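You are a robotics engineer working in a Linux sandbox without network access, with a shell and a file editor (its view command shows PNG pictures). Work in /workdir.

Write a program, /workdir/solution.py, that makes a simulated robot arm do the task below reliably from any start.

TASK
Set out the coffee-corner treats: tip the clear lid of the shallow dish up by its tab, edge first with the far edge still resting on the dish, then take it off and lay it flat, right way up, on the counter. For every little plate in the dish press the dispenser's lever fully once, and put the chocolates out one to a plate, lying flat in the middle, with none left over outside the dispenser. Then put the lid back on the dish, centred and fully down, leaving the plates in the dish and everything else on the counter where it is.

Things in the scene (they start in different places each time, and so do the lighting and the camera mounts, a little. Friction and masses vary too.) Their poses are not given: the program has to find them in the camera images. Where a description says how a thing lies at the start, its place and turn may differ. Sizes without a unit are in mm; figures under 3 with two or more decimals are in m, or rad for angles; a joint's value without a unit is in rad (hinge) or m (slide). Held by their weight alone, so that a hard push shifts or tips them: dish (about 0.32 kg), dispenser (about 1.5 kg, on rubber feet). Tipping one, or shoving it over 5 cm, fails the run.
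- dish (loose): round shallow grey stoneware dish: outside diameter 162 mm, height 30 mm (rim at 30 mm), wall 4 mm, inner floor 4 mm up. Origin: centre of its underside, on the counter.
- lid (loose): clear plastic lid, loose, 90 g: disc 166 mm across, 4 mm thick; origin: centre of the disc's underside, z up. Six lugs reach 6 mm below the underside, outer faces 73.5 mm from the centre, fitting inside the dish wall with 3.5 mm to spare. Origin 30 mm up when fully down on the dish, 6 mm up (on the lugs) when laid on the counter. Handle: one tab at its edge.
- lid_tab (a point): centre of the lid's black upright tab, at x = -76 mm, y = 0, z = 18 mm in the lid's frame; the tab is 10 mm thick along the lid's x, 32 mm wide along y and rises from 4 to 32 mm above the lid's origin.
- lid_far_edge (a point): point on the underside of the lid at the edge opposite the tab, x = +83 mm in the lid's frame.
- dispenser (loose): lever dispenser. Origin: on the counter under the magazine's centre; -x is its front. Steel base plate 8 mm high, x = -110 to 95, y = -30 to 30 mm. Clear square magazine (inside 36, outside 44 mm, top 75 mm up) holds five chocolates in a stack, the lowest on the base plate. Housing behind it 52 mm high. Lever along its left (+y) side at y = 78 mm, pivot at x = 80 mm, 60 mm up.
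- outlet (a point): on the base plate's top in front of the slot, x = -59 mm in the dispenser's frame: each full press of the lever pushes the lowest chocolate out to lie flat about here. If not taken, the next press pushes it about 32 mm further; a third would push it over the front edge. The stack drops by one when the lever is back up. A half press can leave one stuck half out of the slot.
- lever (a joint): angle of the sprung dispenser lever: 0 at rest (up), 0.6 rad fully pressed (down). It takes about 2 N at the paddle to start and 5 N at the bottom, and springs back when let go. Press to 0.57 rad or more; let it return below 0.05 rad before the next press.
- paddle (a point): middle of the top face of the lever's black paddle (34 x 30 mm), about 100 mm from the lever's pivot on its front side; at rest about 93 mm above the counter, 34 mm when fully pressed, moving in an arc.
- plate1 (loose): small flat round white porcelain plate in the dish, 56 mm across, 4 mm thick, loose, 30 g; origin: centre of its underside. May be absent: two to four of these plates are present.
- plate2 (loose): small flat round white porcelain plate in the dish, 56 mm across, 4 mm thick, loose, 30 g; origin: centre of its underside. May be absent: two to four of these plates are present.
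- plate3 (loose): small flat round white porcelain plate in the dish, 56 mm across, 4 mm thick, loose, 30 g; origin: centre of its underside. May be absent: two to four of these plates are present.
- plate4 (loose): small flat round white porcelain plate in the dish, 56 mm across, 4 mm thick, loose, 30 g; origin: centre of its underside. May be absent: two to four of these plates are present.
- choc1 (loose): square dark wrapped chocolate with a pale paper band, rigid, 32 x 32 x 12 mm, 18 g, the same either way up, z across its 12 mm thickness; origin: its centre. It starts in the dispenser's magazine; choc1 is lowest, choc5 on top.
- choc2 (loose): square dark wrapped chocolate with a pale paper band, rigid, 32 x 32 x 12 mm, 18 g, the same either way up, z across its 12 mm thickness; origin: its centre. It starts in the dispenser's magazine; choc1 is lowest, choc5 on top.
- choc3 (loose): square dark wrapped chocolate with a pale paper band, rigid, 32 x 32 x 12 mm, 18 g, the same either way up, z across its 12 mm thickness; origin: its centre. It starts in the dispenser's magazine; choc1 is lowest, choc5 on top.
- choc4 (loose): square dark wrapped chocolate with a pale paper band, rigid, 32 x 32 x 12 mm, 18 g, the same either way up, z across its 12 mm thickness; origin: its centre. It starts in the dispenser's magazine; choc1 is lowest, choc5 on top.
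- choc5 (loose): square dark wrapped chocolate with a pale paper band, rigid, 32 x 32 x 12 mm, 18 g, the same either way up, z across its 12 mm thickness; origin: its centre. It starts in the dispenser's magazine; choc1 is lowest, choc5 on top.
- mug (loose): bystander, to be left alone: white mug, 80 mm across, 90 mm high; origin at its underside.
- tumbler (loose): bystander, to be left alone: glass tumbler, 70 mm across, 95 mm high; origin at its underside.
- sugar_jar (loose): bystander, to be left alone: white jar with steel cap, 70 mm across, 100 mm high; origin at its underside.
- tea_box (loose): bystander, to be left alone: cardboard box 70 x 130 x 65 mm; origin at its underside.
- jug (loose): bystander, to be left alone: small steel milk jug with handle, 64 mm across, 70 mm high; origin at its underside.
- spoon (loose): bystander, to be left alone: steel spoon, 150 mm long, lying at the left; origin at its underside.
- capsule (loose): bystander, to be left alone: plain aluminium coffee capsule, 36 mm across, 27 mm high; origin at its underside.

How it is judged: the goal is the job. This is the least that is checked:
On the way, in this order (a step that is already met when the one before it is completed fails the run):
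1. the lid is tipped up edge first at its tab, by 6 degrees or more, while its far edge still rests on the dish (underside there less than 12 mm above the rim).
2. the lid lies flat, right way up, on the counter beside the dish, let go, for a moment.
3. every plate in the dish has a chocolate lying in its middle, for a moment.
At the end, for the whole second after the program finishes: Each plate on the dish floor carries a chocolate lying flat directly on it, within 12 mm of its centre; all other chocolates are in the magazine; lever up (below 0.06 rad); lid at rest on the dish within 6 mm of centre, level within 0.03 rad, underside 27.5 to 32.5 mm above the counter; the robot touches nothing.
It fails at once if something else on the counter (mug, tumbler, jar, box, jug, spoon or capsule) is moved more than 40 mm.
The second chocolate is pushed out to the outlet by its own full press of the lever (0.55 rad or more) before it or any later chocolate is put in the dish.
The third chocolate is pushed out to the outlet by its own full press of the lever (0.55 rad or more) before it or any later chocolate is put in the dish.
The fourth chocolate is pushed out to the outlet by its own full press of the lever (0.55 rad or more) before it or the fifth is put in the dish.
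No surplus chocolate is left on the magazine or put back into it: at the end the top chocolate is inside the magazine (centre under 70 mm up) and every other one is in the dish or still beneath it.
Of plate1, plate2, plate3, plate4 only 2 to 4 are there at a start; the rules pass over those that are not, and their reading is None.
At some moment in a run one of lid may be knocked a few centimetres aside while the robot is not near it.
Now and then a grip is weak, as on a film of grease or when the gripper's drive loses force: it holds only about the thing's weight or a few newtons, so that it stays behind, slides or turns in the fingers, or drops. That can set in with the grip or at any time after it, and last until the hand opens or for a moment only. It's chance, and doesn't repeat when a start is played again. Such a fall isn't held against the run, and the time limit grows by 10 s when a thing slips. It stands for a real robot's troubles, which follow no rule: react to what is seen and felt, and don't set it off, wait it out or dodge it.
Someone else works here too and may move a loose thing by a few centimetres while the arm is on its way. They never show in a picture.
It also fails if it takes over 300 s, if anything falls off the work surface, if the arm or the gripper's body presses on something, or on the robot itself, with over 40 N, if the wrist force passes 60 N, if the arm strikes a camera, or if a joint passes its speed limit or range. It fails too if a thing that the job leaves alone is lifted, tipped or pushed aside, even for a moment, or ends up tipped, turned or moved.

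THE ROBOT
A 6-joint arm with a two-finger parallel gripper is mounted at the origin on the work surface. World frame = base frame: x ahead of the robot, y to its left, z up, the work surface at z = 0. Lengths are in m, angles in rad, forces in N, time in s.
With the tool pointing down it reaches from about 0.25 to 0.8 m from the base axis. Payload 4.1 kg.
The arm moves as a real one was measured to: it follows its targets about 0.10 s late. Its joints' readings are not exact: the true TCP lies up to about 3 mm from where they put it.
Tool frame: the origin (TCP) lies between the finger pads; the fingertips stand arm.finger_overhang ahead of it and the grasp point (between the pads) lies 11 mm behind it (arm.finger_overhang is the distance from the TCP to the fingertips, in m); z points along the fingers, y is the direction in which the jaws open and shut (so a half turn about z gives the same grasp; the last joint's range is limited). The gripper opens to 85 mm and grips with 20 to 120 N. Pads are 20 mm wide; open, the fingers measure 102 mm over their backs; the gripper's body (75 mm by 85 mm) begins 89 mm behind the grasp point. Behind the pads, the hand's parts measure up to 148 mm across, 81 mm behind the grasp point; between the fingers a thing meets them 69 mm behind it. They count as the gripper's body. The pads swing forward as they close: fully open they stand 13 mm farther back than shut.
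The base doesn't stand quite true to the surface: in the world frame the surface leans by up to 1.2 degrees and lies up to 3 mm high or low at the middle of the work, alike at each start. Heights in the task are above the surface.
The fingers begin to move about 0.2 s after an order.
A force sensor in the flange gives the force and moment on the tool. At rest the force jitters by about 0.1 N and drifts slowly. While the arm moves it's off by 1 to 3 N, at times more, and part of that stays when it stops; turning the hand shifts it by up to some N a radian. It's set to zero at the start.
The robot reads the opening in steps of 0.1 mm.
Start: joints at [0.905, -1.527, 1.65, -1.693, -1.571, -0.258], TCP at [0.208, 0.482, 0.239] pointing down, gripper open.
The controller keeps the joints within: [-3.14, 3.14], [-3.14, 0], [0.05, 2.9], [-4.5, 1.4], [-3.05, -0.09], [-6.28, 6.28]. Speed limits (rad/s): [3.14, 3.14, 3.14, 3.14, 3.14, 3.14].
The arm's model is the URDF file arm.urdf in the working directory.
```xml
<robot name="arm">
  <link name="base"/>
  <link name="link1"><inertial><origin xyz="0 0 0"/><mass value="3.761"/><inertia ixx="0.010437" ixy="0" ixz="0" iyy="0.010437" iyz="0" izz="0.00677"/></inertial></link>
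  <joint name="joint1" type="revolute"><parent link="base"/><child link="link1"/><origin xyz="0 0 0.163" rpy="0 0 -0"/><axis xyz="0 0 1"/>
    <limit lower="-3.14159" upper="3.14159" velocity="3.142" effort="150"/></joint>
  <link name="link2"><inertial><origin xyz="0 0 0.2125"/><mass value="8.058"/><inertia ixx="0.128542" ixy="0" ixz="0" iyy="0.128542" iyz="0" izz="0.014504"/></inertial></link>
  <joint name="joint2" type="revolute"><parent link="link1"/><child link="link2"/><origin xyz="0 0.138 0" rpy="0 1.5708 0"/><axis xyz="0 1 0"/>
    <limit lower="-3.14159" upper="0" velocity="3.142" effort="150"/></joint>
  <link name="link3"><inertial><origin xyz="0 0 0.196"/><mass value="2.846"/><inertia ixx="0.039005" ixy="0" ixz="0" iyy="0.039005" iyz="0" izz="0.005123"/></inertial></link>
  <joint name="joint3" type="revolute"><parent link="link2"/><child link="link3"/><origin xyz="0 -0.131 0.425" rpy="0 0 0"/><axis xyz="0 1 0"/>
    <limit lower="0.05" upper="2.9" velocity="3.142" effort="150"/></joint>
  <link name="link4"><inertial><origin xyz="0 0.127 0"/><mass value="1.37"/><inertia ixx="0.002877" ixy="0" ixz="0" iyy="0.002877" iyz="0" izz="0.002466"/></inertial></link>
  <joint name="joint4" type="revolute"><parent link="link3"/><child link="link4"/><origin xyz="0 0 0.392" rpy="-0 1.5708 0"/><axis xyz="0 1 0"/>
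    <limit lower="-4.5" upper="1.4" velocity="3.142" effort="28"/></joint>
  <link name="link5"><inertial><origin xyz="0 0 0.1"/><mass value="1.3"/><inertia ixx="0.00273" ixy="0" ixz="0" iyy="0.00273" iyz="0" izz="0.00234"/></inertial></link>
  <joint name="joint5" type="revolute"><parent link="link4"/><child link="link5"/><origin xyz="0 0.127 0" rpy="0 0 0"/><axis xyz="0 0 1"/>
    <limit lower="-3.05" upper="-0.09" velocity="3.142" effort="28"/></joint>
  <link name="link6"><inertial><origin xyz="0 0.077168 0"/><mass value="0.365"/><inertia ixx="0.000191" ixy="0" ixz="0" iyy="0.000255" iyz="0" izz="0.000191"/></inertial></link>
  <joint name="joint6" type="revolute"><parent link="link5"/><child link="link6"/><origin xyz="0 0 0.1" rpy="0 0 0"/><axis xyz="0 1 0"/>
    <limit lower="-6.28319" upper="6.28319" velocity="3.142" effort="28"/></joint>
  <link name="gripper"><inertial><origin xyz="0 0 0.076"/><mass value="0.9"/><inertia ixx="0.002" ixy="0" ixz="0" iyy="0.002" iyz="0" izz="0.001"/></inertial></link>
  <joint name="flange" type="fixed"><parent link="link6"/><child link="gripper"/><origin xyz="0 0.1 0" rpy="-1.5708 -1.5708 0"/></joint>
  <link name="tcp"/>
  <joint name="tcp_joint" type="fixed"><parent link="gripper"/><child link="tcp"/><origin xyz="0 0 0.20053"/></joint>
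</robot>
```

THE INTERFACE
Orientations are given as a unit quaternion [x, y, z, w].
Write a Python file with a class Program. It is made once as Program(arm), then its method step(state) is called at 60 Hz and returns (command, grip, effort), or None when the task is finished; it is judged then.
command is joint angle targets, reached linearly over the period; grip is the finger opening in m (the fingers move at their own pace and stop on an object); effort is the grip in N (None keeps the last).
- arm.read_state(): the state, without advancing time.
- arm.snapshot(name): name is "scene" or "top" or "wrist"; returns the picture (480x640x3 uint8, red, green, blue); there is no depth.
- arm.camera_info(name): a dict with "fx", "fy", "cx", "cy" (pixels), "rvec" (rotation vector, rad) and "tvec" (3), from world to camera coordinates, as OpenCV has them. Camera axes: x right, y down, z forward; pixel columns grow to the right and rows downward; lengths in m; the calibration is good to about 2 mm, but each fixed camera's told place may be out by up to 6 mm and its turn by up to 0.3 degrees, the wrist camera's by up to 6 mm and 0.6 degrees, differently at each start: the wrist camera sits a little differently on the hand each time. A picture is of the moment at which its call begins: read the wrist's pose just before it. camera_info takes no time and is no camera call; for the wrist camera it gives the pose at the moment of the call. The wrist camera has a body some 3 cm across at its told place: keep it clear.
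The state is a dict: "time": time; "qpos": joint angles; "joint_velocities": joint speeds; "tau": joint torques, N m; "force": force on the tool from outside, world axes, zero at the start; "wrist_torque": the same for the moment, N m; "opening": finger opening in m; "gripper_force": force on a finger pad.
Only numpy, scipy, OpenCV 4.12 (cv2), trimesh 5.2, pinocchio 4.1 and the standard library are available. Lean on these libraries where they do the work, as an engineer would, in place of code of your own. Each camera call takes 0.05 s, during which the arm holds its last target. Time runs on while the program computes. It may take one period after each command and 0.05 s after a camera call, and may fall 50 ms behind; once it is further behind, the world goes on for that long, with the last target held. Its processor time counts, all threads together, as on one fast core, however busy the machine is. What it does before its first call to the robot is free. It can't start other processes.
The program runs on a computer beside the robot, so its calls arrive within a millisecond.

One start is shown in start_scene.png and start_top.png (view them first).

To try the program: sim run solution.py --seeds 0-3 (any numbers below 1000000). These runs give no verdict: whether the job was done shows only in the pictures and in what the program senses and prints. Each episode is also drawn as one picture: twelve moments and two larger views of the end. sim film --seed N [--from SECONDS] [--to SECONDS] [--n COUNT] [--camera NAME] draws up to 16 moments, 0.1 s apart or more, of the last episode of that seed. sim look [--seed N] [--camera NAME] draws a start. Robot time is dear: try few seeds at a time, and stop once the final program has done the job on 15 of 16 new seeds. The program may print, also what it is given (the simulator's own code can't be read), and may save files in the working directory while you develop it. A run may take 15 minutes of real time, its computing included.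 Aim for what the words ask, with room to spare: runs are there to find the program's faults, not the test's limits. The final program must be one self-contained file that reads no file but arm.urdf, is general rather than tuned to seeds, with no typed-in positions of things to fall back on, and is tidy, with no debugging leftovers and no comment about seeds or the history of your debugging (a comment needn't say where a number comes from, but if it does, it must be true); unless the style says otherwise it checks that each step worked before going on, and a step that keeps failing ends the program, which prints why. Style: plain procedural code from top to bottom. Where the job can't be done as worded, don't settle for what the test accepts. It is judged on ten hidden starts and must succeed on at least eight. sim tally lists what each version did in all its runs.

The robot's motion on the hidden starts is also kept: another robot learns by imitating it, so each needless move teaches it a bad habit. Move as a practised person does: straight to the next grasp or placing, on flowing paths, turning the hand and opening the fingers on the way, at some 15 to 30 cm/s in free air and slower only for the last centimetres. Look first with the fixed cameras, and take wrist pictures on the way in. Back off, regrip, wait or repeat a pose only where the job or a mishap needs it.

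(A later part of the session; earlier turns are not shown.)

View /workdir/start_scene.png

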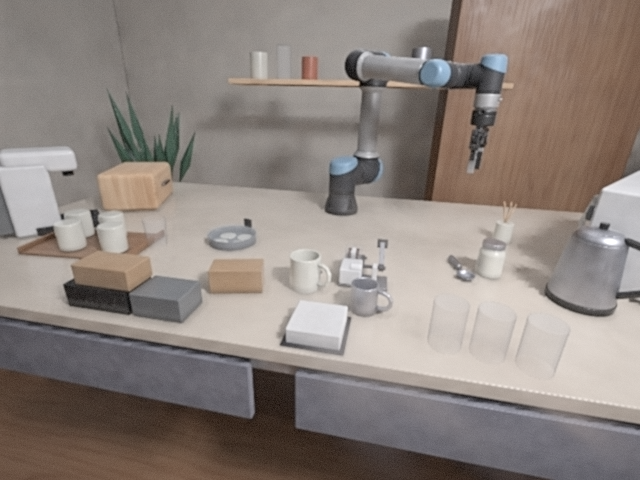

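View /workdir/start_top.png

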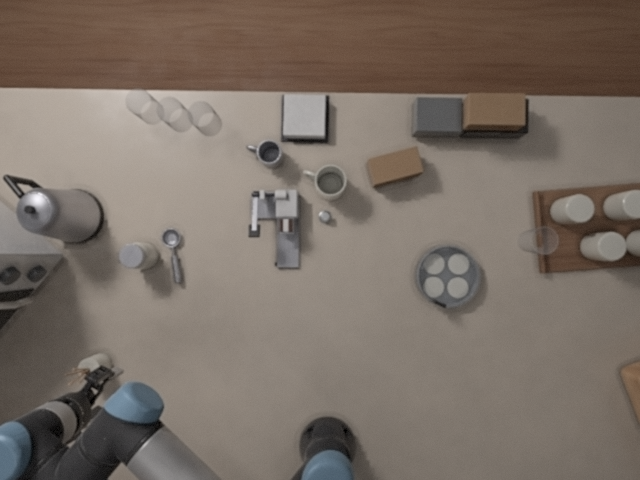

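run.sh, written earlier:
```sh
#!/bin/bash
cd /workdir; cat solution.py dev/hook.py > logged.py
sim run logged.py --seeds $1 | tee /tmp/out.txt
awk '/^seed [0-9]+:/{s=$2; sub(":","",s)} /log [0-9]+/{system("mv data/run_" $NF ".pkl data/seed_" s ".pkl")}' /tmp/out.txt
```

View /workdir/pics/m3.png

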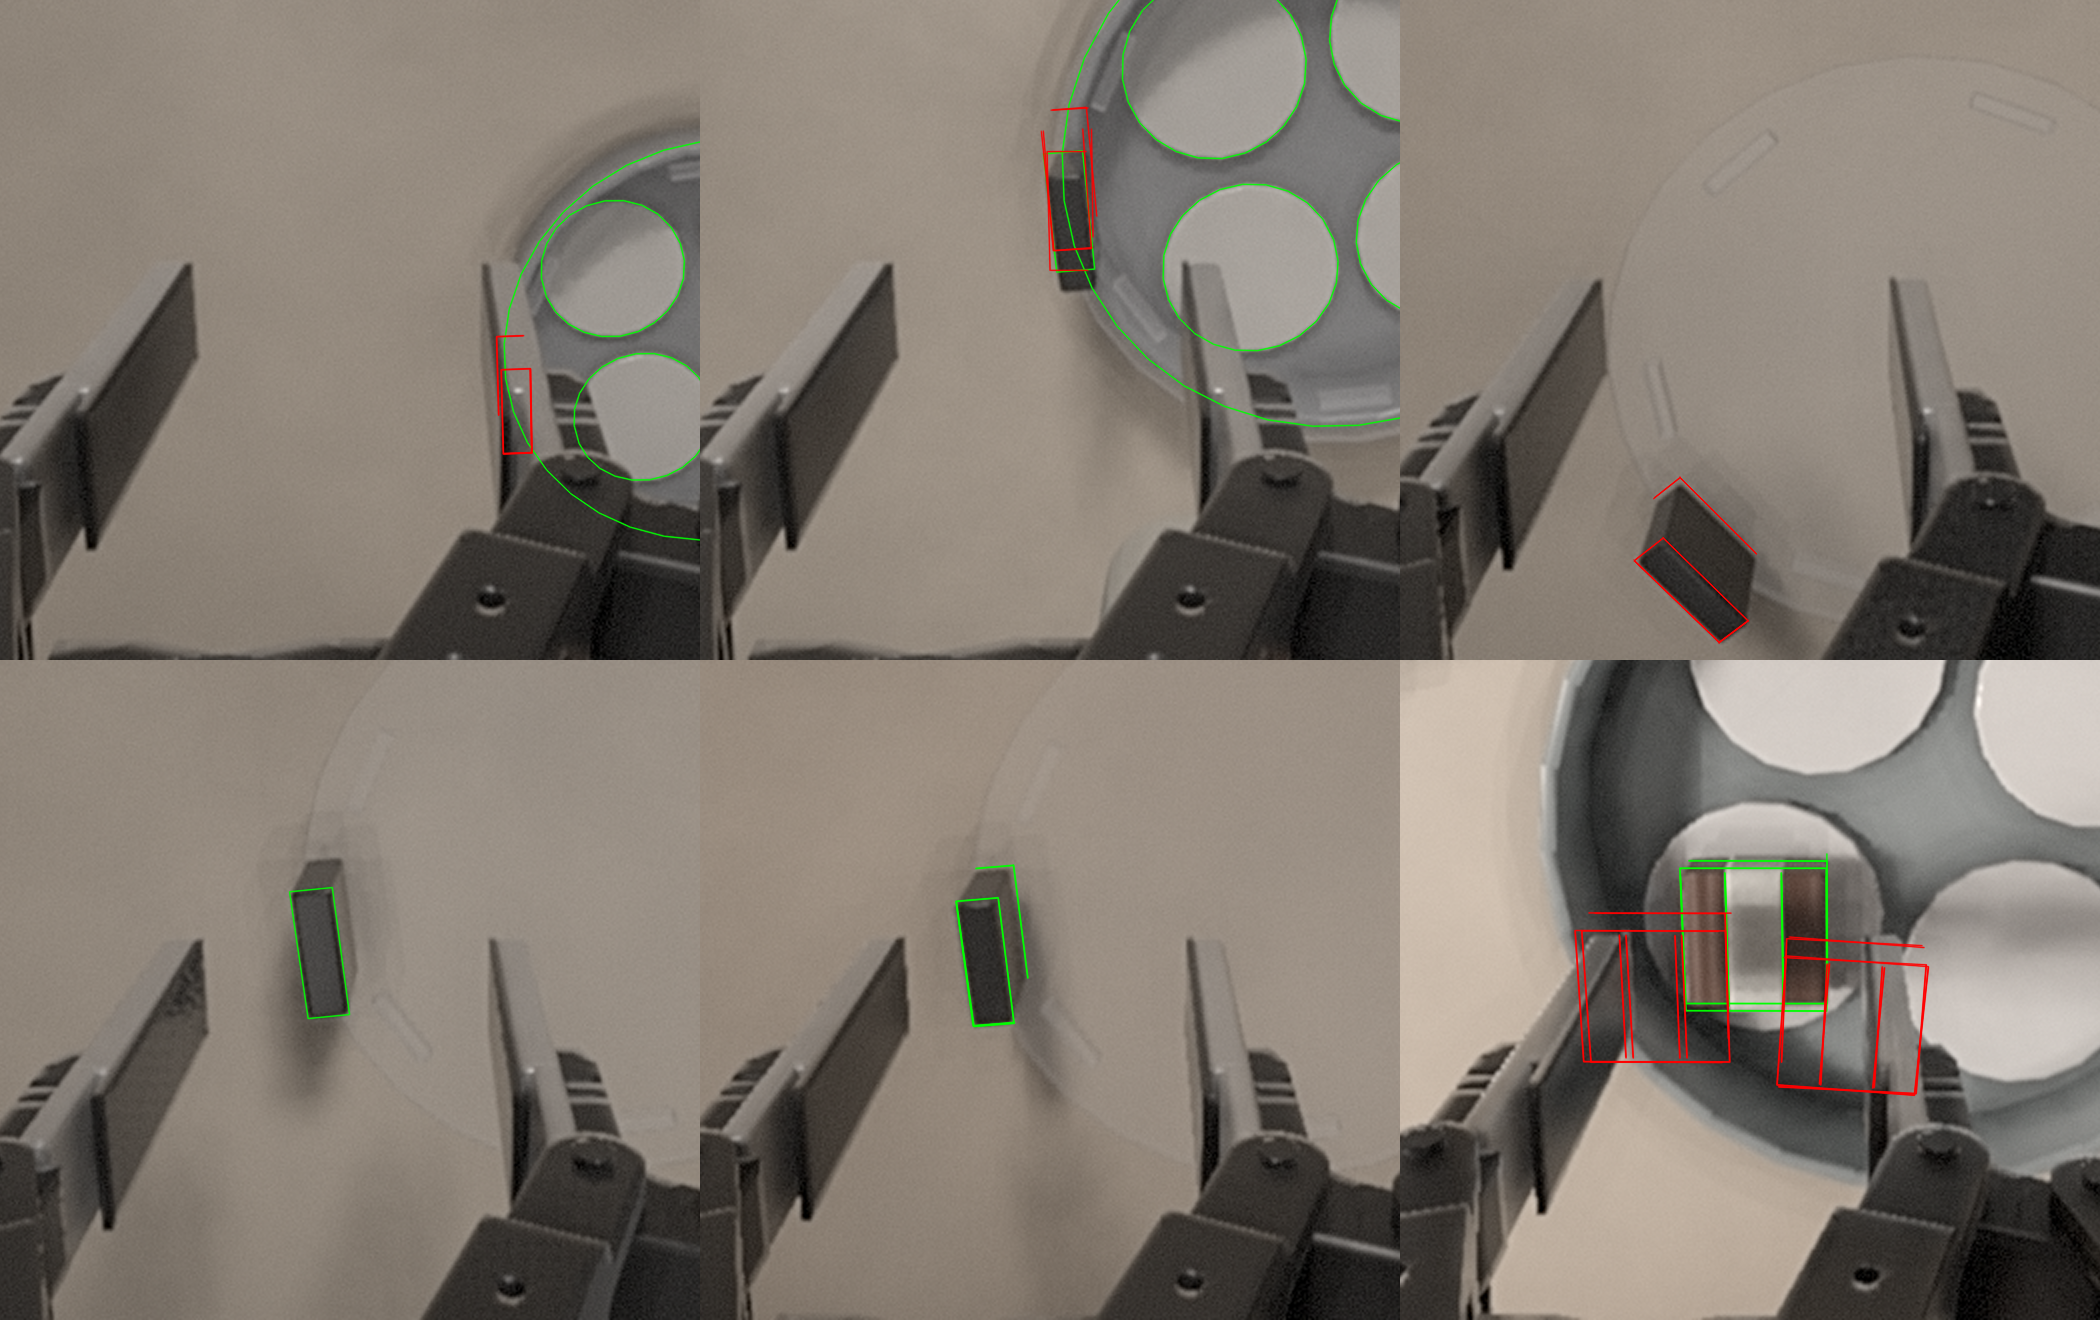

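```bash
cd /workdir/dev; python3 - <<'E'
from ed import *
between("def see_lid(","def floor_under",'''def see_lid(view, radius=0.08, turn=0.8):
    """Find the clear lid by its black tab."""
    middle, eye = placed(scene.lid, [TAB_X, 0, 0.024]), np.linalg.inv(view.matrix)[:3, 3]
    yaws = scene.lid[5] + np.arange(-turn, turn + 0.01, 0.2)
    guesses = []
    for contrast, tab in match(view, -view.light, tab_shape, 0.03, middle, radius, middle[2], 0.002, yaws, count=2):
        height = placed(resting_lid(compose(tab, make_pose(x=-TAB_X))), [TAB_X, 0, 0.024])[2]
        tab[:3] = eye + (tab[:3] - eye) * (eye[2] - height) / (eye[2] - tab[2])
        if contrast > 0.2:
            guesses.append(resting_lid(compose(tab, make_pose(x=-TAB_X))))
    for lid in guesses + [scene.lid]:
        tab, agreement = fit_block(view, -view.light, 0.1, TAB - [TAB_X, 0, 0], compose(lid, make_pose(x=TAB_X)),
                                   [0.005, 0.005, 0.0005, 0, 0, 0.12], (12, 6, 3, 2))
        if agreement > 0.6:
            scene.lid = resting_lid(compose(tab, make_pose(x=-TAB_X)))
            return True
    return False


''')
between("def find_chocs(","def find_tab_on_dish",'''def see_choc(view, radius=0.05):
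    """Find the chocolate that is neither in the magazine nor on its plate yet."""
    served = [placed(plate.choc, CHOC) for plate in scene.plates if plate.choc is not None]
    view = hiding(view, [placed(scene.dispenser, MAGAZINE), *served])
    yaws, cell = np.arange(12) * np.pi / 12, 0.002 if radius < 0.1 else 0.003
    for contrast, pose in match(view, view.red, choc_shape, 0.029, scene.choc, radius, 0.017, cell, yaws, count=4):
        if contrast < 0.045:
            break
        pose[2] = floor_under(pose) + 0.006
        pose, agreement = fit_block(view, view.red, 0.015, CHOC, pose, [0.004, 0.004, 0.001, 0, 0, 0.15], (6, 3, 2),
                                    [(view.light, 0.1, CHOC_BAND)])
        if agreement > 0.5:
            scene.choc = make_pose(*pose[:2], floor_under(pose) + 0.006, yaw=pose[5])
            return True
    return False


''')
between("def see_choc(view, radius=0.05):\n    \"\"\"Update","def find_lost_choc","")
rep("""        if see((yield from glance())):
            yield from tick()
            steer(aim())
""","""        see((yield from glance()))
        yield from tick()
        steer(aim())
""")
rep("steer(aim()) < 0.008","steer(aim()) < 0.012")
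done()
E
sed -i "s/'find_chocs' in names/names\&{'find_chocs','see_choc'}/" replay.py; for s in 0 2 3; do python3 replay.py $s | grep -E "lid" | sed 's/dish.*lid/lid/'; done;  python3 replay.py 1 0 62| grep -E "lid"| sed 's/dish.*lid/lid/'
cat > inject.py <<'E'


# ======== development only: let go of things now and then, unknown to the program
import random as _rd
_P2 = Program
class Program(_P2):
    since = None; at = None; until = -1; drops = 0
    def step(s, st):
        r = _P2.step(s, st); t = st["time"]
        if r is None: return r
        if robot.held and s.since is None:
            s.since = t; lid = robot.held.width < .02; s.w = robot.held.width
            if s.drops < 4 and _rd.random() < (P_LID if lid else P_CHOC):
                s.at = t + _rd.uniform(0, 1.7 if lid else 3.0)
        if not robot.held: s.since = s.at = None
        if s.at and t >= s.at:
            print(f"  (drop of {s.w} at {t:.1f}, {t - s.since:.1f} s after the grip)"); s.until = t + .15; s.at = None; s.drops += 1
        return (r[0], s.w + .006, r[2]) if t < s.until else r
E
cat > runi.sh <<'E'
#!/bin/bash
cd /workdir; (cat solution.py dev/hook.py dev/inject.py; echo "P_LID, P_CHOC = $2, $3") > dropping.py
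sim run dropping.py --seeds $1 | tee /tmp/out.txt
awk '/^seed [0-9]+:/{s=$2; sub(":","",s)} /log [0-9]+/{system("mv data/run_" $NF ".pkl data/seed_" s ".pkl")}' /tmp/out.txt
E
chmod +x runi.sh; sed -i 's/"grip_lid tip/"glance_ grip_lid tip/' hook.py; ./run.sh 4-7
```

```text
1.08 wrist  lid False [444.5 280.   30. ] 0.419 [0.0, 0.0, 0.0, 0.0]
1.58 wrist  lid True [441.7 279.1  30. ] 0.399 [0.92, 0.56, 0.98]
6.37 wrist  lid True [359.8  70.8   6. ] 0.400 [0.94, 0.6, 0.94, 0.58]
36.73 wrist  lid False [359.8  70.8   6. ] 0.400 [0.0, 0.0, 0.0, 0.0]
37.23 wrist  lid True [359.9  70.3   6. ] 0.396 [0.96]
41.27 wrist  lid True [441.  279.2  30. ] 0.394 [0.91, 0.55, 0.98]
0.72 wrist  lid True [387.5 305.1  30. ] -0.533 [0.92, 1.0]
1.22 wrist  lid True [386.4 305.   30. ] -0.533 [0.8, 0.56, 0.9, 0.66]
6.02 wrist  lid True [176.5 239.7   6. ] -0.532 [0.9, 0.86, 0.98]
49.52 wrist  lid False [176.6 240.    6. ] -0.532 [0.0, 0.0, 0.0, 0.0]
50.02 wrist  lid True [176.1 239.3   6. ] -0.535 [0.72, 0.76, 0.81, 0.84]
53.98 wrist  lid True [387.5 305.9  30. ] -0.541 [0.76, 0.74, 0.83, 0.79]
3.07 wrist  lid False [ 547.2 -323.9   30. ] -0.105 [0.0, 0.0, 0.0, 0.0]
3.57 wrist  lid True [ 548.  -318.7   30. ] -0.012 [0.86, 0.83, 0.88, 0.85]
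8.37 wrist  lid True [ 405.1 -160.9    6. ] -0.022 [0.93, 0.89, 0.96]
46.97 wrist  lid False [ 405.3 -161.4    6. ] -0.032 [0.0, 0.0]
47.47 wrist  lid True [ 360.4 -164.8    6. ] -0.016 [1.0]
47.77 wrist  lid True [ 360.3 -165.8    6. ] -0.026 [0.92, 0.35, 0.95, 0.38]
51.82 wrist  lid True [ 549.5 -318.2   30. ] -0.028 [0.91, 0.85, 0.96]
2.88 wrist  lid True [ 483.6 -293.5   30. ] 0.360 [0.86, 0.48, 0.97]
3.43 wrist  lid True [ 481.4 -292.1   30. ] 0.364 [0.78, 0.8, 0.71, 0.7]
3.63 wrist  lid True [ 481.3 -291.5   30. ] 0.367 [0.75, 0.48, 0.77, 0.54]
4.87 wrist  lid True [ 482.8 -293.8   30. ] 0.346 [0.98]
6.58 top  lid True [ 474.5 -282.    33. ] 0.339 [1.0]
7.93 wrist  lid True [ 484.4 -293.7   30. ] 0.355 [0.88, 1.0]
8.48 wrist  lid True [ 481.7 -293.5   30. ] 0.346 [0.82, 0.65, 0.86, 0.7]
8.68 wrist  lid True [ 481.7 -293.1   30. ] 0.346 [0.67, 0.64, 0.79, 0.7]
9.02 wrist  lid True [ 481.9 -293.3   30. ] 0.347 [0.73, 0.64, 0.75, 0.67]
13.27 wrist  lid True [ 331.7 -127.6    6. ] 0.342 [1.0]
56.27 wrist  lid True [ 302.8 -166.5    6. ] 0.361 [0.96]
56.53 wrist  lid True [ 302.9 -165.9    6. ] 0.364 [1.0]
56.73 wrist  lid True [ 302.5 -165.5    6. ] 0.366 [0.98]
57.07 wrist  lid True [ 302.6 -165.7    6. ] 0.360 [1.0]
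60.57 wrist  lid True [ 483.6 -290.6   30. ] 0.363 [0.66, 0.55, 0.74, 0.6]
60.77 wrist  lid True [ 483.6 -290.6   30. ] 0.363 [0.71, 0.6, 0.77, 0.61]
62.00 wrist  lid True [ 485.3 -292.8   30. ] 0.343 [0.98]
seed 4: ran (44.37 s)
  peaks (forces smoothed over 0.04 s; joint_speed as a share of its limit): {'wrist_N': 14.37, 'joint_speed': 0.46}
  printed:
    log 872246509625
    the chocolate slipped
    done: 3 plates served
seed 5: ran (47.32 s)
  peaks (forces smoothed over 0.04 s; joint_speed as a share of its limit): {'wrist_N': 13.89, 'joint_speed': 0.47}; upsets: ['lid knocked at 24.4 s']
  printed:
    log 871843763461
    the lid is not seated
    done: 3 plates served
seed 6: ran (41.33 s)
  peaks (forces smoothed over 0.04 s; joint_speed as a share of its limit): {'wrist_N': 13.0, 'joint_speed': 0.45}; upsets: ['lid knocked at 9.2 s']
  printed:
    log 871930259597
    done: 3 plates served
seed 7: ran (50.63 s)
  peaks (forces smoothed over 0.04 s; joint_speed as a share of its limit): {'wrist_N': 13.32, 'joint_speed': 0.48}; upsets: ['lid knocked at 14.6 s']
  printed:
    log 872357010692
    done: 4 plates served
seed 4 drawn, picture: /workdir/pics/film_34_4.png
seed 5 drawn, picture: /workdir/pics/film_34_5.png
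seed 6 drawn, picture: /workdir/pics/film_34_6.png
seed 7 drawn, picture: /workdir/pics/film_34_7.png
4 run
```

```bash
cd /workdir/dev; cat > ends.py <<'E'
from common import *
import sys
out=[]
for s in sys.argv[1:]:
    f=max(glob.glob(f'/workdir/pics/film_*_{s}.png'),key=lambda f:int(f.split('_')[1]));im=cv2.imread(f)[675:,:,::-1]
    o=np.hstack([im[:400,:600],im[50:450,700:1100]]).copy();cv2.putText(o,s,(5,50),0,1,(255,255,0),2);out.append(o)
save('ends.png',mosaic(out,2))
E
python3 ends.py 4 5 6 7; python3 show.py 5 37 48 | sed 's/np.float64//g;s/array//g';python3 show.py 4 | sed 's/np.float64//g;s/array//g' | grep -E "<|gap"; python3 plot.py 4 0 22 4 22 45 5 28 48
```

View /workdir/pics/ends.png

View /workdir/pics/m.png

```text
37.42 <touch_down ((0.011475927018066058), ([ 0.4992, -0.2735,  0.0115,  0.    ,  0.    , -0.254 ]))
       see_choc [ 0.4974 -0.273   0.0142  0.      0.      2.8811] 0.68
       see_choc [ 0.4968 -0.2728  0.0136  0.      0.      2.8741] 0.74
       see_choc [ 0.4974 -0.2729  0.0141  0.      0.      2.8858] 0.65
       see_choc [ 0.497  -0.2728  0.0134  0.      0.      2.8849] 0.77
37.98 <put_choc (np.True_, ([ 0.4992, -0.2735,  0.0715,  0.    ,  0.    , -0.254 ]))
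       see_lid [ 0.3629 -0.0368  0.0059  0.      0.     -0.7849] 0.6
       see_lid [ 0.3628 -0.0368  0.0059  0.      0.     -0.7837] 0.62
       see_lid [ 0.3642 -0.0369  0.0059  0.      0.     -0.7849] 0.95
       see_lid [ 0.3644 -0.0371  0.0059  0.      0.     -0.7822] 0.79
       see_lid [ 0.3642 -0.0369  0.0059  0.      0.     -0.7858] 1.0
39.45 <approach (True, ([ 0.3642, -0.0369,  0.065 ,  0.    ,  0.    ,  0.785 ]))
40.50 <grasp (True, ([ 0.3642, -0.0369,  0.015 ,  0.    ,  0.    ,  0.785 ]))
       tab_shift [-0.0007  0.      0.      0.      0.      0.    ] 1.0
40.50 <grip_lid (None, ([ 0.3642, -0.0369,  0.015 ,  0.    ,  0.    ,  0.785 ]))
       tab_shift [0.     0.     0.0004 0.     0.     0.    ] 1.0
       see_dish [ 0.4517 -0.273  -0.0005  0.      0.      0.    ] 0.45
41.63 <approach (True, ([ 0.3985, -0.2187,  0.069 ,  0.    ,  0.    ,  0.785 ]))
41.63 >touch_down [(0.039), 0.003, 0.01]
42.07 <touch_down ((0.04421020191731843), ([ 0.3985, -0.2187,  0.0442,  0.    ,  0.    ,  0.785 ]))
42.62 <set_lid_down ((0.005210201917318427), ([ 0.3985, -0.2187,  0.1042,  0.    ,  0.    ,  0.785 ]))
       see_dish [ 0.4525 -0.2776  0.0027  0.      0.      0.    ] 0.76
       see_lid [ 0.3973 -0.2206  0.03    0.      0.     -0.7922] 0.92
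       see_lid [ 0.3972 -0.2205  0.03    0.      0.     -0.7852] 0.62
       see_lid [ 0.3976 -0.2203  0.0301  0.      0.     -0.7931] 0.98
       see_dish [ 0.4525 -0.2777  0.0027  0.      0.      0.    ] 0.77
       see_lid [ 0.3973 -0.2206  0.03    0.      0.     -0.7983] 0.92
       see_lid [ 0.3973 -0.2206  0.0299  0.      0.     -0.7858] 0.62
       see_lid [ 0.3976 -0.2204  0.03    0.      0.     -0.7998] 1.0
43.10 <approach (True, ([ 0.3976, -0.2204,  0.089 ,  0.    ,  0.    ,  0.771 ]))
44.15 <grasp (True, ([ 0.3976, -0.2204,  0.039 ,  0.    ,  0.    ,  0.771 ]))
       tab_shift [-0.0002  0.      0.      0.      0.      0.    ] 1.0
44.15 <grip_lid (None, ([ 0.3976, -0.2204,  0.039 ,  0.    ,  0.    ,  0.771 ]))
       tab_shift [ 0.  0. -0.  0.  0.  0.] 1.0
       see_dish [ 0.4523 -0.2774  0.0022  0.      0.      0.    ] 0.78
44.35 <approach (True, ([ 0.3995, -0.2228,  0.069 ,  0.    ,  0.    ,  0.771 ]))
44.35 >touch_down [(0.039), 0.003, 0.01]
45.15 <touch_down ((0.0385233760412709), ([ 0.3995, -0.2228,  0.0385,  0.    ,  0.    ,  0.771 ]))
45.70 <set_lid_down ((-0.0004766239587290985), ([ 0.3995, -0.2228,  0.0985,  0.    ,  0.    ,  0.771 ]))
       see_dish [ 0.4523 -0.2777  0.0024  0.      0.      0.    ] 0.8
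       see_lid [ 0.3997 -0.2221  0.0299  0.      0.     -0.7932] 0.87
       see_lid [ 0.3998 -0.2223  0.03    0.      0.     -0.797 ] 0.77
       see_lid [ 0.3999 -0.2219  0.03    0.      0.     -0.7938] 0.98
1.80 <approach (True, ([0.5219, 0.3279, 0.089 , 0.    , 0.    , 0.7664]))
2.85 <grasp (True, ([0.5219, 0.3279, 0.039 , 0.    , 0.    , 0.7664]))
2.85 <grip_lid (None, ([0.5219, 0.3279, 0.039 , 0.    , 0.    , 0.7664]))
3.67 <tip_lid (None, ([0.5272, 0.3223, 0.0793, 0.2618, 0.    , 0.7664]))
5.07 <approach (True, ([0.3642, 0.177 , 0.045 , 0.    , 0.    , 0.7664]))
5.80 <touch_down ((0.01517429325940939), ([0.3642, 0.177 , 0.0152, 0.    , 0.    , 0.7664]))
6.35 <set_lid_down ((0.0001742932594093905), ([0.3642, 0.177 , 0.0752, 0.    , 0.    , 0.7664]))
8.25 <approach (True, ([ 0.4648, -0.278 ,  0.123 ,  0.    ,  0.    , -0.1763]))
9.52 <touch_down ((0.03653794717552706), ([ 0.4648, -0.278 ,  0.0365,  0.    ,  0.    , -0.1763]))
9.75 <dispense (None, ([ 0.4648, -0.278 ,  0.085 ,  0.    ,  0.    , -0.1763]))
10.43 <approach (True, ([ 0.4114, -0.3469,  0.088 ,  0.    ,  0.    , -0.1677]))
11.48 <grasp (True, ([ 0.4114, -0.3469,  0.011 ,  0.    ,  0.    , -0.1677]))
11.48 <pick_choc (True, ([ 0.4114, -0.3469,  0.011 ,  0.    ,  0.    , -0.1677]))
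14.65 <approach (True, ([ 0.5711,  0.3163,  0.056 ,  0.    ,  0.    , -0.1677]))
15.60 <touch_down ((0.010483795061632743), ([ 0.5711,  0.3163,  0.0105,  0.    ,  0.    , -0.1677]))
16.17 <put_choc (np.True_, ([ 0.5711,  0.3163,  0.0705,  0.    ,  0.    , -0.1677]))
18.57 <approach (True, ([ 0.4645, -0.278 ,  0.123 ,  0.    ,  0.    , -0.1737]))
19.85 <touch_down ((0.03624166094128706), ([ 0.4645, -0.278 ,  0.0362,  0.    ,  0.    , -0.1737]))
20.08 <dispense (None, ([ 0.4645, -0.278 ,  0.085 ,  0.    ,  0.    , -0.1737]))
20.77 <approach (True, ([ 0.4106, -0.3469,  0.088 ,  0.    ,  0.    , -0.1672]))
21.82 <grasp (True, ([ 0.4106, -0.3469,  0.011 ,  0.    ,  0.    , -0.1672]))
21.82 <pick_choc (True, ([ 0.4106, -0.3469,  0.011 ,  0.    ,  0.    , -0.1672]))
22.47 <approach (True, ([ 0.4077, -0.3473,  0.0878,  0.    ,  0.    , -0.0823]))
23.52 <grasp (True, ([ 0.4077, -0.3473,  0.011 ,  0.    ,  0.    , -0.0823]))
23.52 <pick_choc (True, ([ 0.4077, -0.3473,  0.011 ,  0.    ,  0.    , -0.0823]))
26.47 <approach (True, ([ 0.5297,  0.2704,  0.056 ,  0.    ,  0.    , -0.0823]))
27.42 <touch_down ((0.01048097894519908), ([ 0.5297,  0.2704,  0.0105,  0.    ,  0.    , -0.0823]))
27.98 <put_choc (np.True_, ([ 0.5297,  0.2704,  0.0705,  0.    ,  0.    , -0.0823]))
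30.20 <approach (True, ([ 0.4646, -0.278 ,  0.123 ,  0.    ,  0.    , -0.1752]))
31.48 <touch_down ((0.03624923495785631), ([ 0.4646, -0.278 ,  0.0362,  0.    ,  0.    , -0.1752]))
31.72 <dispense (None, ([ 0.4646, -0.278 ,  0.085 ,  0.    ,  0.    , -0.1752]))
32.40 <approach (True, ([ 0.411 , -0.3469,  0.088 ,  0.    ,  0.    , -0.1699]))
33.45 <grasp (True, ([ 0.411 , -0.3469,  0.011 ,  0.    ,  0.    , -0.1699]))
33.45 <pick_choc (True, ([ 0.411 , -0.3469,  0.011 ,  0.    ,  0.    , -0.1699]))
36.32 <approach (True, ([ 0.575 ,  0.2281,  0.056 ,  0.    ,  0.    , -0.1699]))
37.48 <touch_down ((0.00857557979863372), ([ 0.575 ,  0.2281,  0.0086,  0.    ,  0.    , -0.1699]))
38.05 <put_choc (np.True_, ([ 0.575 ,  0.2281,  0.0686,  0.    ,  0.    , -0.1699]))
39.15 <approach (True, ([0.3634, 0.1755, 0.065 , 0.    , 0.    , 0.7673]))
40.20 <grasp (True, ([0.3634, 0.1755, 0.015 , 0.    , 0.    , 0.7673]))
40.20 <grip_lid (None, ([0.3634, 0.1755, 0.015 , 0.    , 0.    , 0.7673]))
41.43 <approach (True, ([0.5211, 0.3281, 0.069 , 0.    , 0.    , 0.7673]))
42.20 <touch_down ((0.038857560587577736), ([0.5211, 0.3281, 0.0389, 0.    , 0.    , 0.7673]))
42.75 <set_lid_down ((-0.00014243941242226416), ([0.5211, 0.3281, 0.0989, 0.    , 0.    , 0.7673]))
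```

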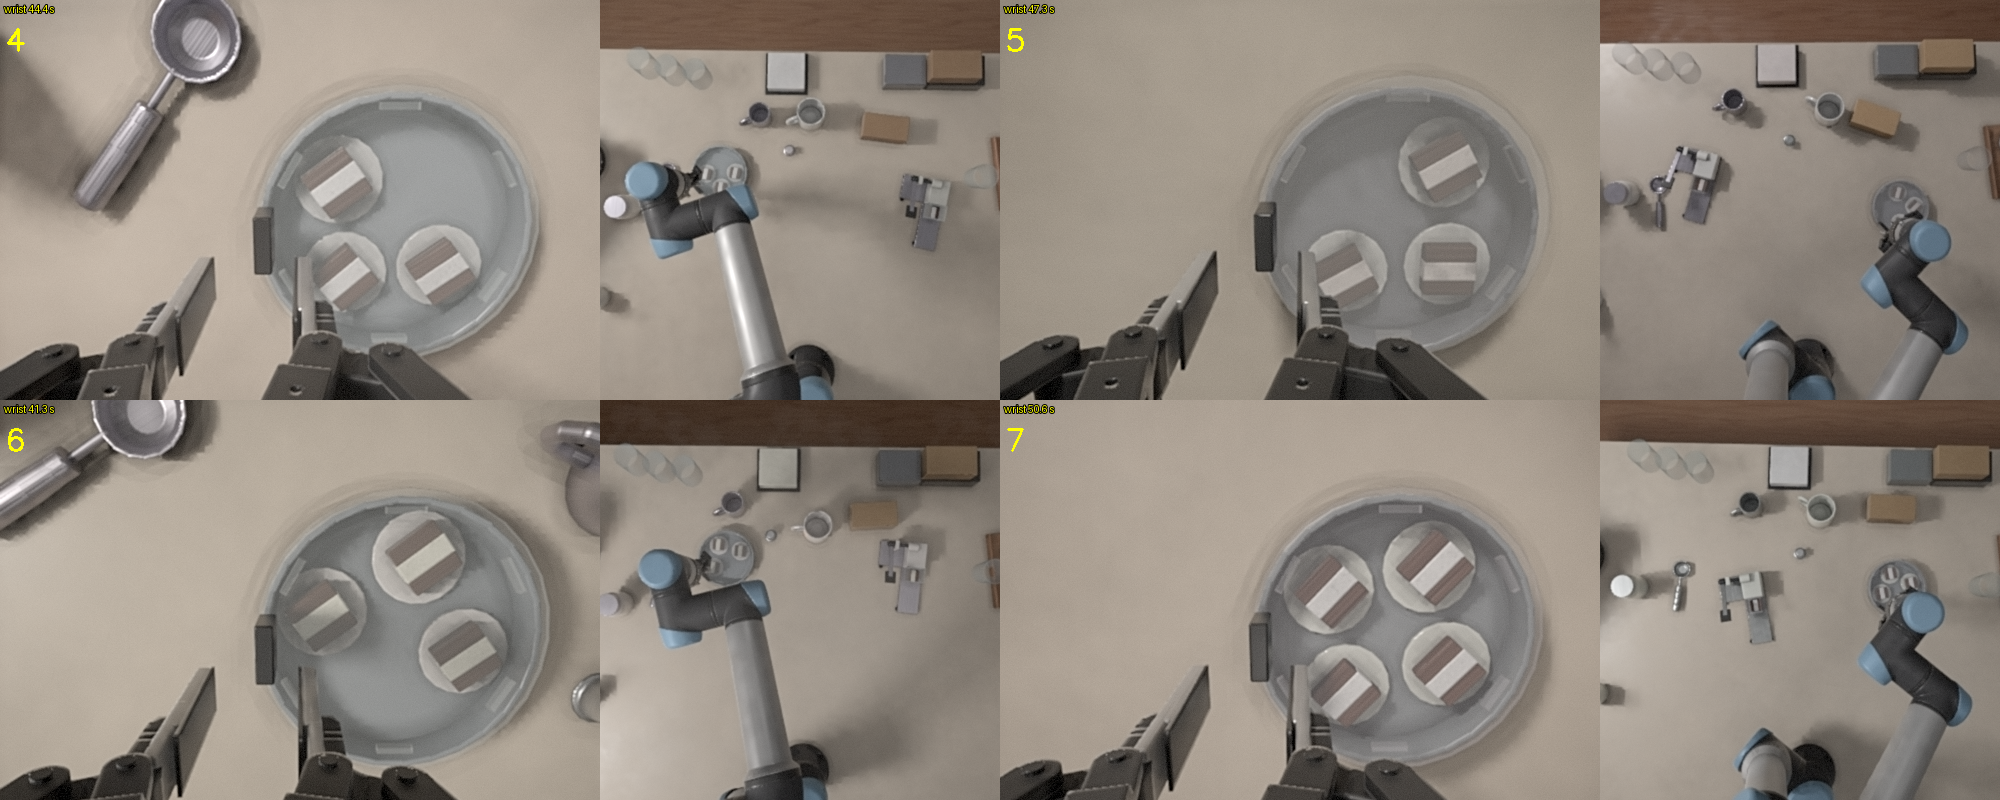

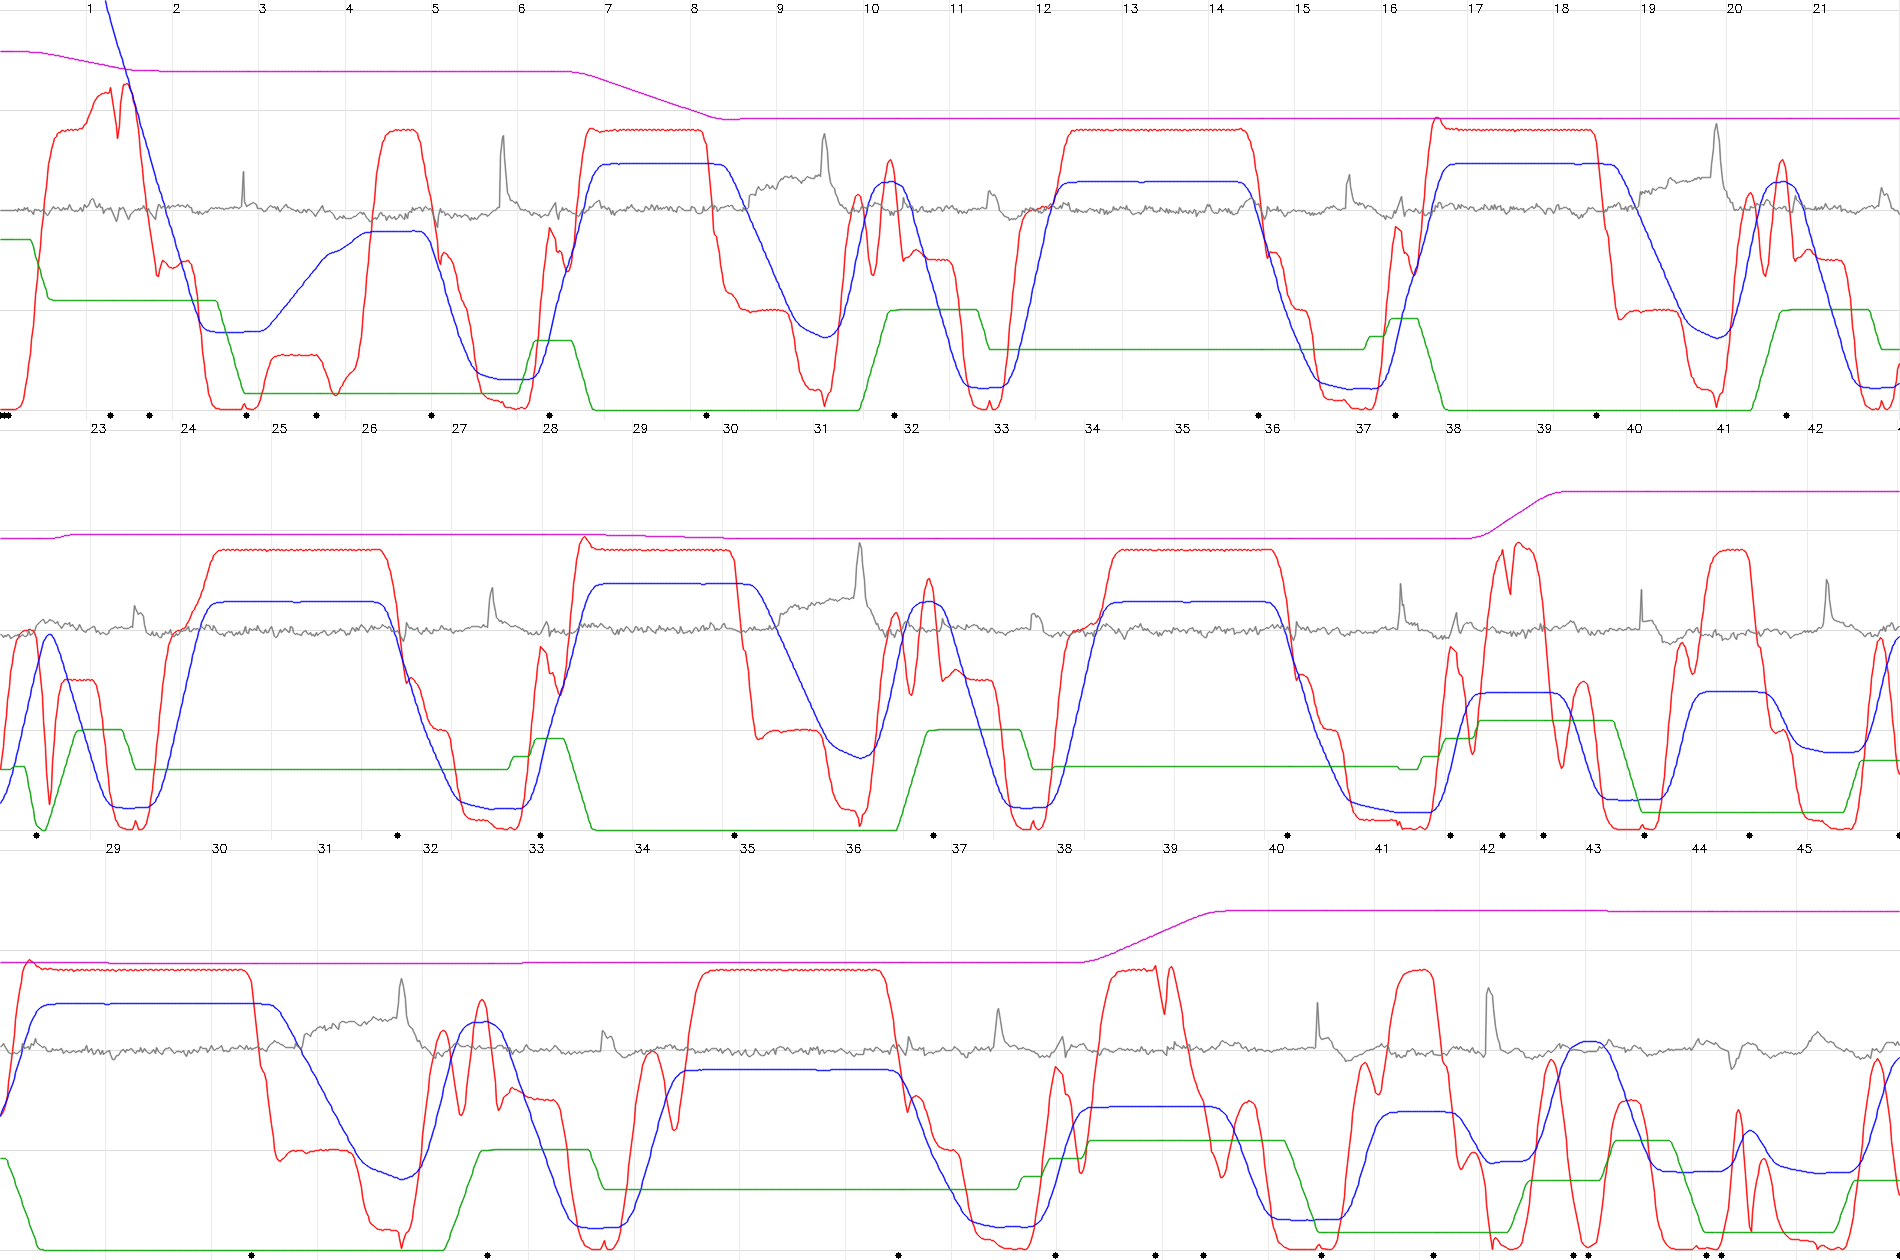

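```bash
cd /workdir/dev; python3 - <<'E'
from replay import *
P=pictures(load(5));p=[p for p,f in P if 41.4<p[4]['time']<41.7][0]
o=replay(5,None,41.4,41.7);v=FITS[-1][0];print(MATCH[-2], p[7]['dish'])
save('m3.png',np.hstack([o[0][1][::2,::2],cv2.cvtColor(np.clip(128+(v.cool-np.median(v.cool))*900,0,255).astype('u1'),cv2.COLOR_GRAY2RGB)]).repeat(3,0).repeat(3,1)[::2,::2])
E
for s in 4 5 6 7; do python3 show.py $s | grep see_dish; echo; done
```

View /workdir/pics/m3.png

```text
41.57 wrist  dx -0.1 dz 0.4 dish True [ 451.6908 -272.9542   -0.5303] 0.45 plates [ 455.5679 -292.4986]
('dish_shape', [(np.float32(0.05811509), array([ 0.4559, -0.274 ,  0.    ,  0.    ,  0.    ,  0.    ]))]) [ 0.4519 -0.278   0.      0.      0.      0.    ]
       see_dish [ 0.5705  0.2723 -0.0001  0.      0.      0.    ] 0.94
       see_dish [0.5744 0.2758 0.0058 0.     0.     0.    ] 0.51
       see_dish [0.5746 0.2738 0.0022 0.     0.     0.    ] 0.81
       see_dish [0.5739 0.273  0.0008 0.     0.     0.    ] 0.99
       see_dish [0.5735 0.2735 0.0011 0.     0.     0.    ] 1.0
       see_dish [0.5723 0.273  0.0008 0.     0.     0.    ] 0.95
       see_dish [0.5742 0.2738 0.0013 0.     0.     0.    ] 0.99
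       see_dish [0.5737 0.2739 0.0095 0.     0.     0.    ] 0.48

       see_dish [ 0.4479 -0.2737  0.0002  0.      0.      0.    ] 0.92
       see_dish [ 0.4538 -0.2774  0.0018  0.      0.      0.    ] 0.79
       see_dish [ 0.4515 -0.2767  0.0034  0.      0.      0.    ] 0.86
       see_dish [ 0.4514 -0.2774  0.0006  0.      0.      0.    ] 0.96
       see_dish [ 0.4518 -0.2777  0.001   0.      0.      0.    ] 1.0
       see_dish [ 0.4519 -0.278   0.0011  0.      0.      0.    ] 0.9
       see_dish [ 0.4517 -0.273  -0.0005  0.      0.      0.    ] 0.45
       see_dish [ 0.4525 -0.2776  0.0027  0.      0.      0.    ] 0.76
       see_dish [ 0.4525 -0.2777  0.0027  0.      0.      0.    ] 0.77
       see_dish [ 0.4523 -0.2774  0.0022  0.      0.      0.    ] 0.78
       see_dish [ 0.4523 -0.2777  0.0024  0.      0.      0.    ] 0.8

       see_dish [0.6113 0.2251 0.0003 0.     0.     0.    ] 0.97
       see_dish [0.6164 0.2296 0.0012 0.     0.     0.    ] 0.78
       see_dish [0.6151 0.2285 0.0105 0.     0.     0.    ] 0.65
       see_dish [0.6144 0.2286 0.0001 0.     0.     0.    ] 0.99
       see_dish [ 0.6131  0.2304 -0.0002  0.      0.      0.    ] 0.94
       see_dish [ 0.6123  0.2308 -0.      0.      0.      0.    ] 0.86
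       see_dish [0.6144 0.2306 0.0013 0.     0.     0.    ] 0.99
       see_dish [0.6171 0.2315 0.0083 0.     0.     0.    ] 0.7

       see_dish [ 0.53   -0.243   0.0002  0.      0.      0.    ] 0.81
       see_dish [ 0.5327 -0.2408  0.0045  0.      0.      0.    ] 0.81
       see_dish [ 0.5301 -0.2411  0.004   0.      0.      0.    ] 0.75
       see_dish [ 0.5288 -0.2425  0.0007  0.      0.      0.    ] 0.96
       see_dish [ 0.5294 -0.2417  0.0009  0.      0.      0.    ] 1.0
       see_dish [ 0.5299 -0.2427  0.0018  0.      0.      0.    ] 0.91
       see_dish [ 0.5306 -0.2419  0.0022  0.      0.      0.    ] 1.0
       see_dish [ 0.5311 -0.2389 -0.0043  0.      0.      0.    ] 0.27
       see_dish [ 0.5301 -0.2417  0.0018  0.      0.      0.    ] 0.99
       see_dish [ 0.5303 -0.2417  0.0019  0.      0.      0.    ] 0.98
       see_dish [ 0.5304 -0.2415  0.003   0.      0.      0.    ] 0.82
```

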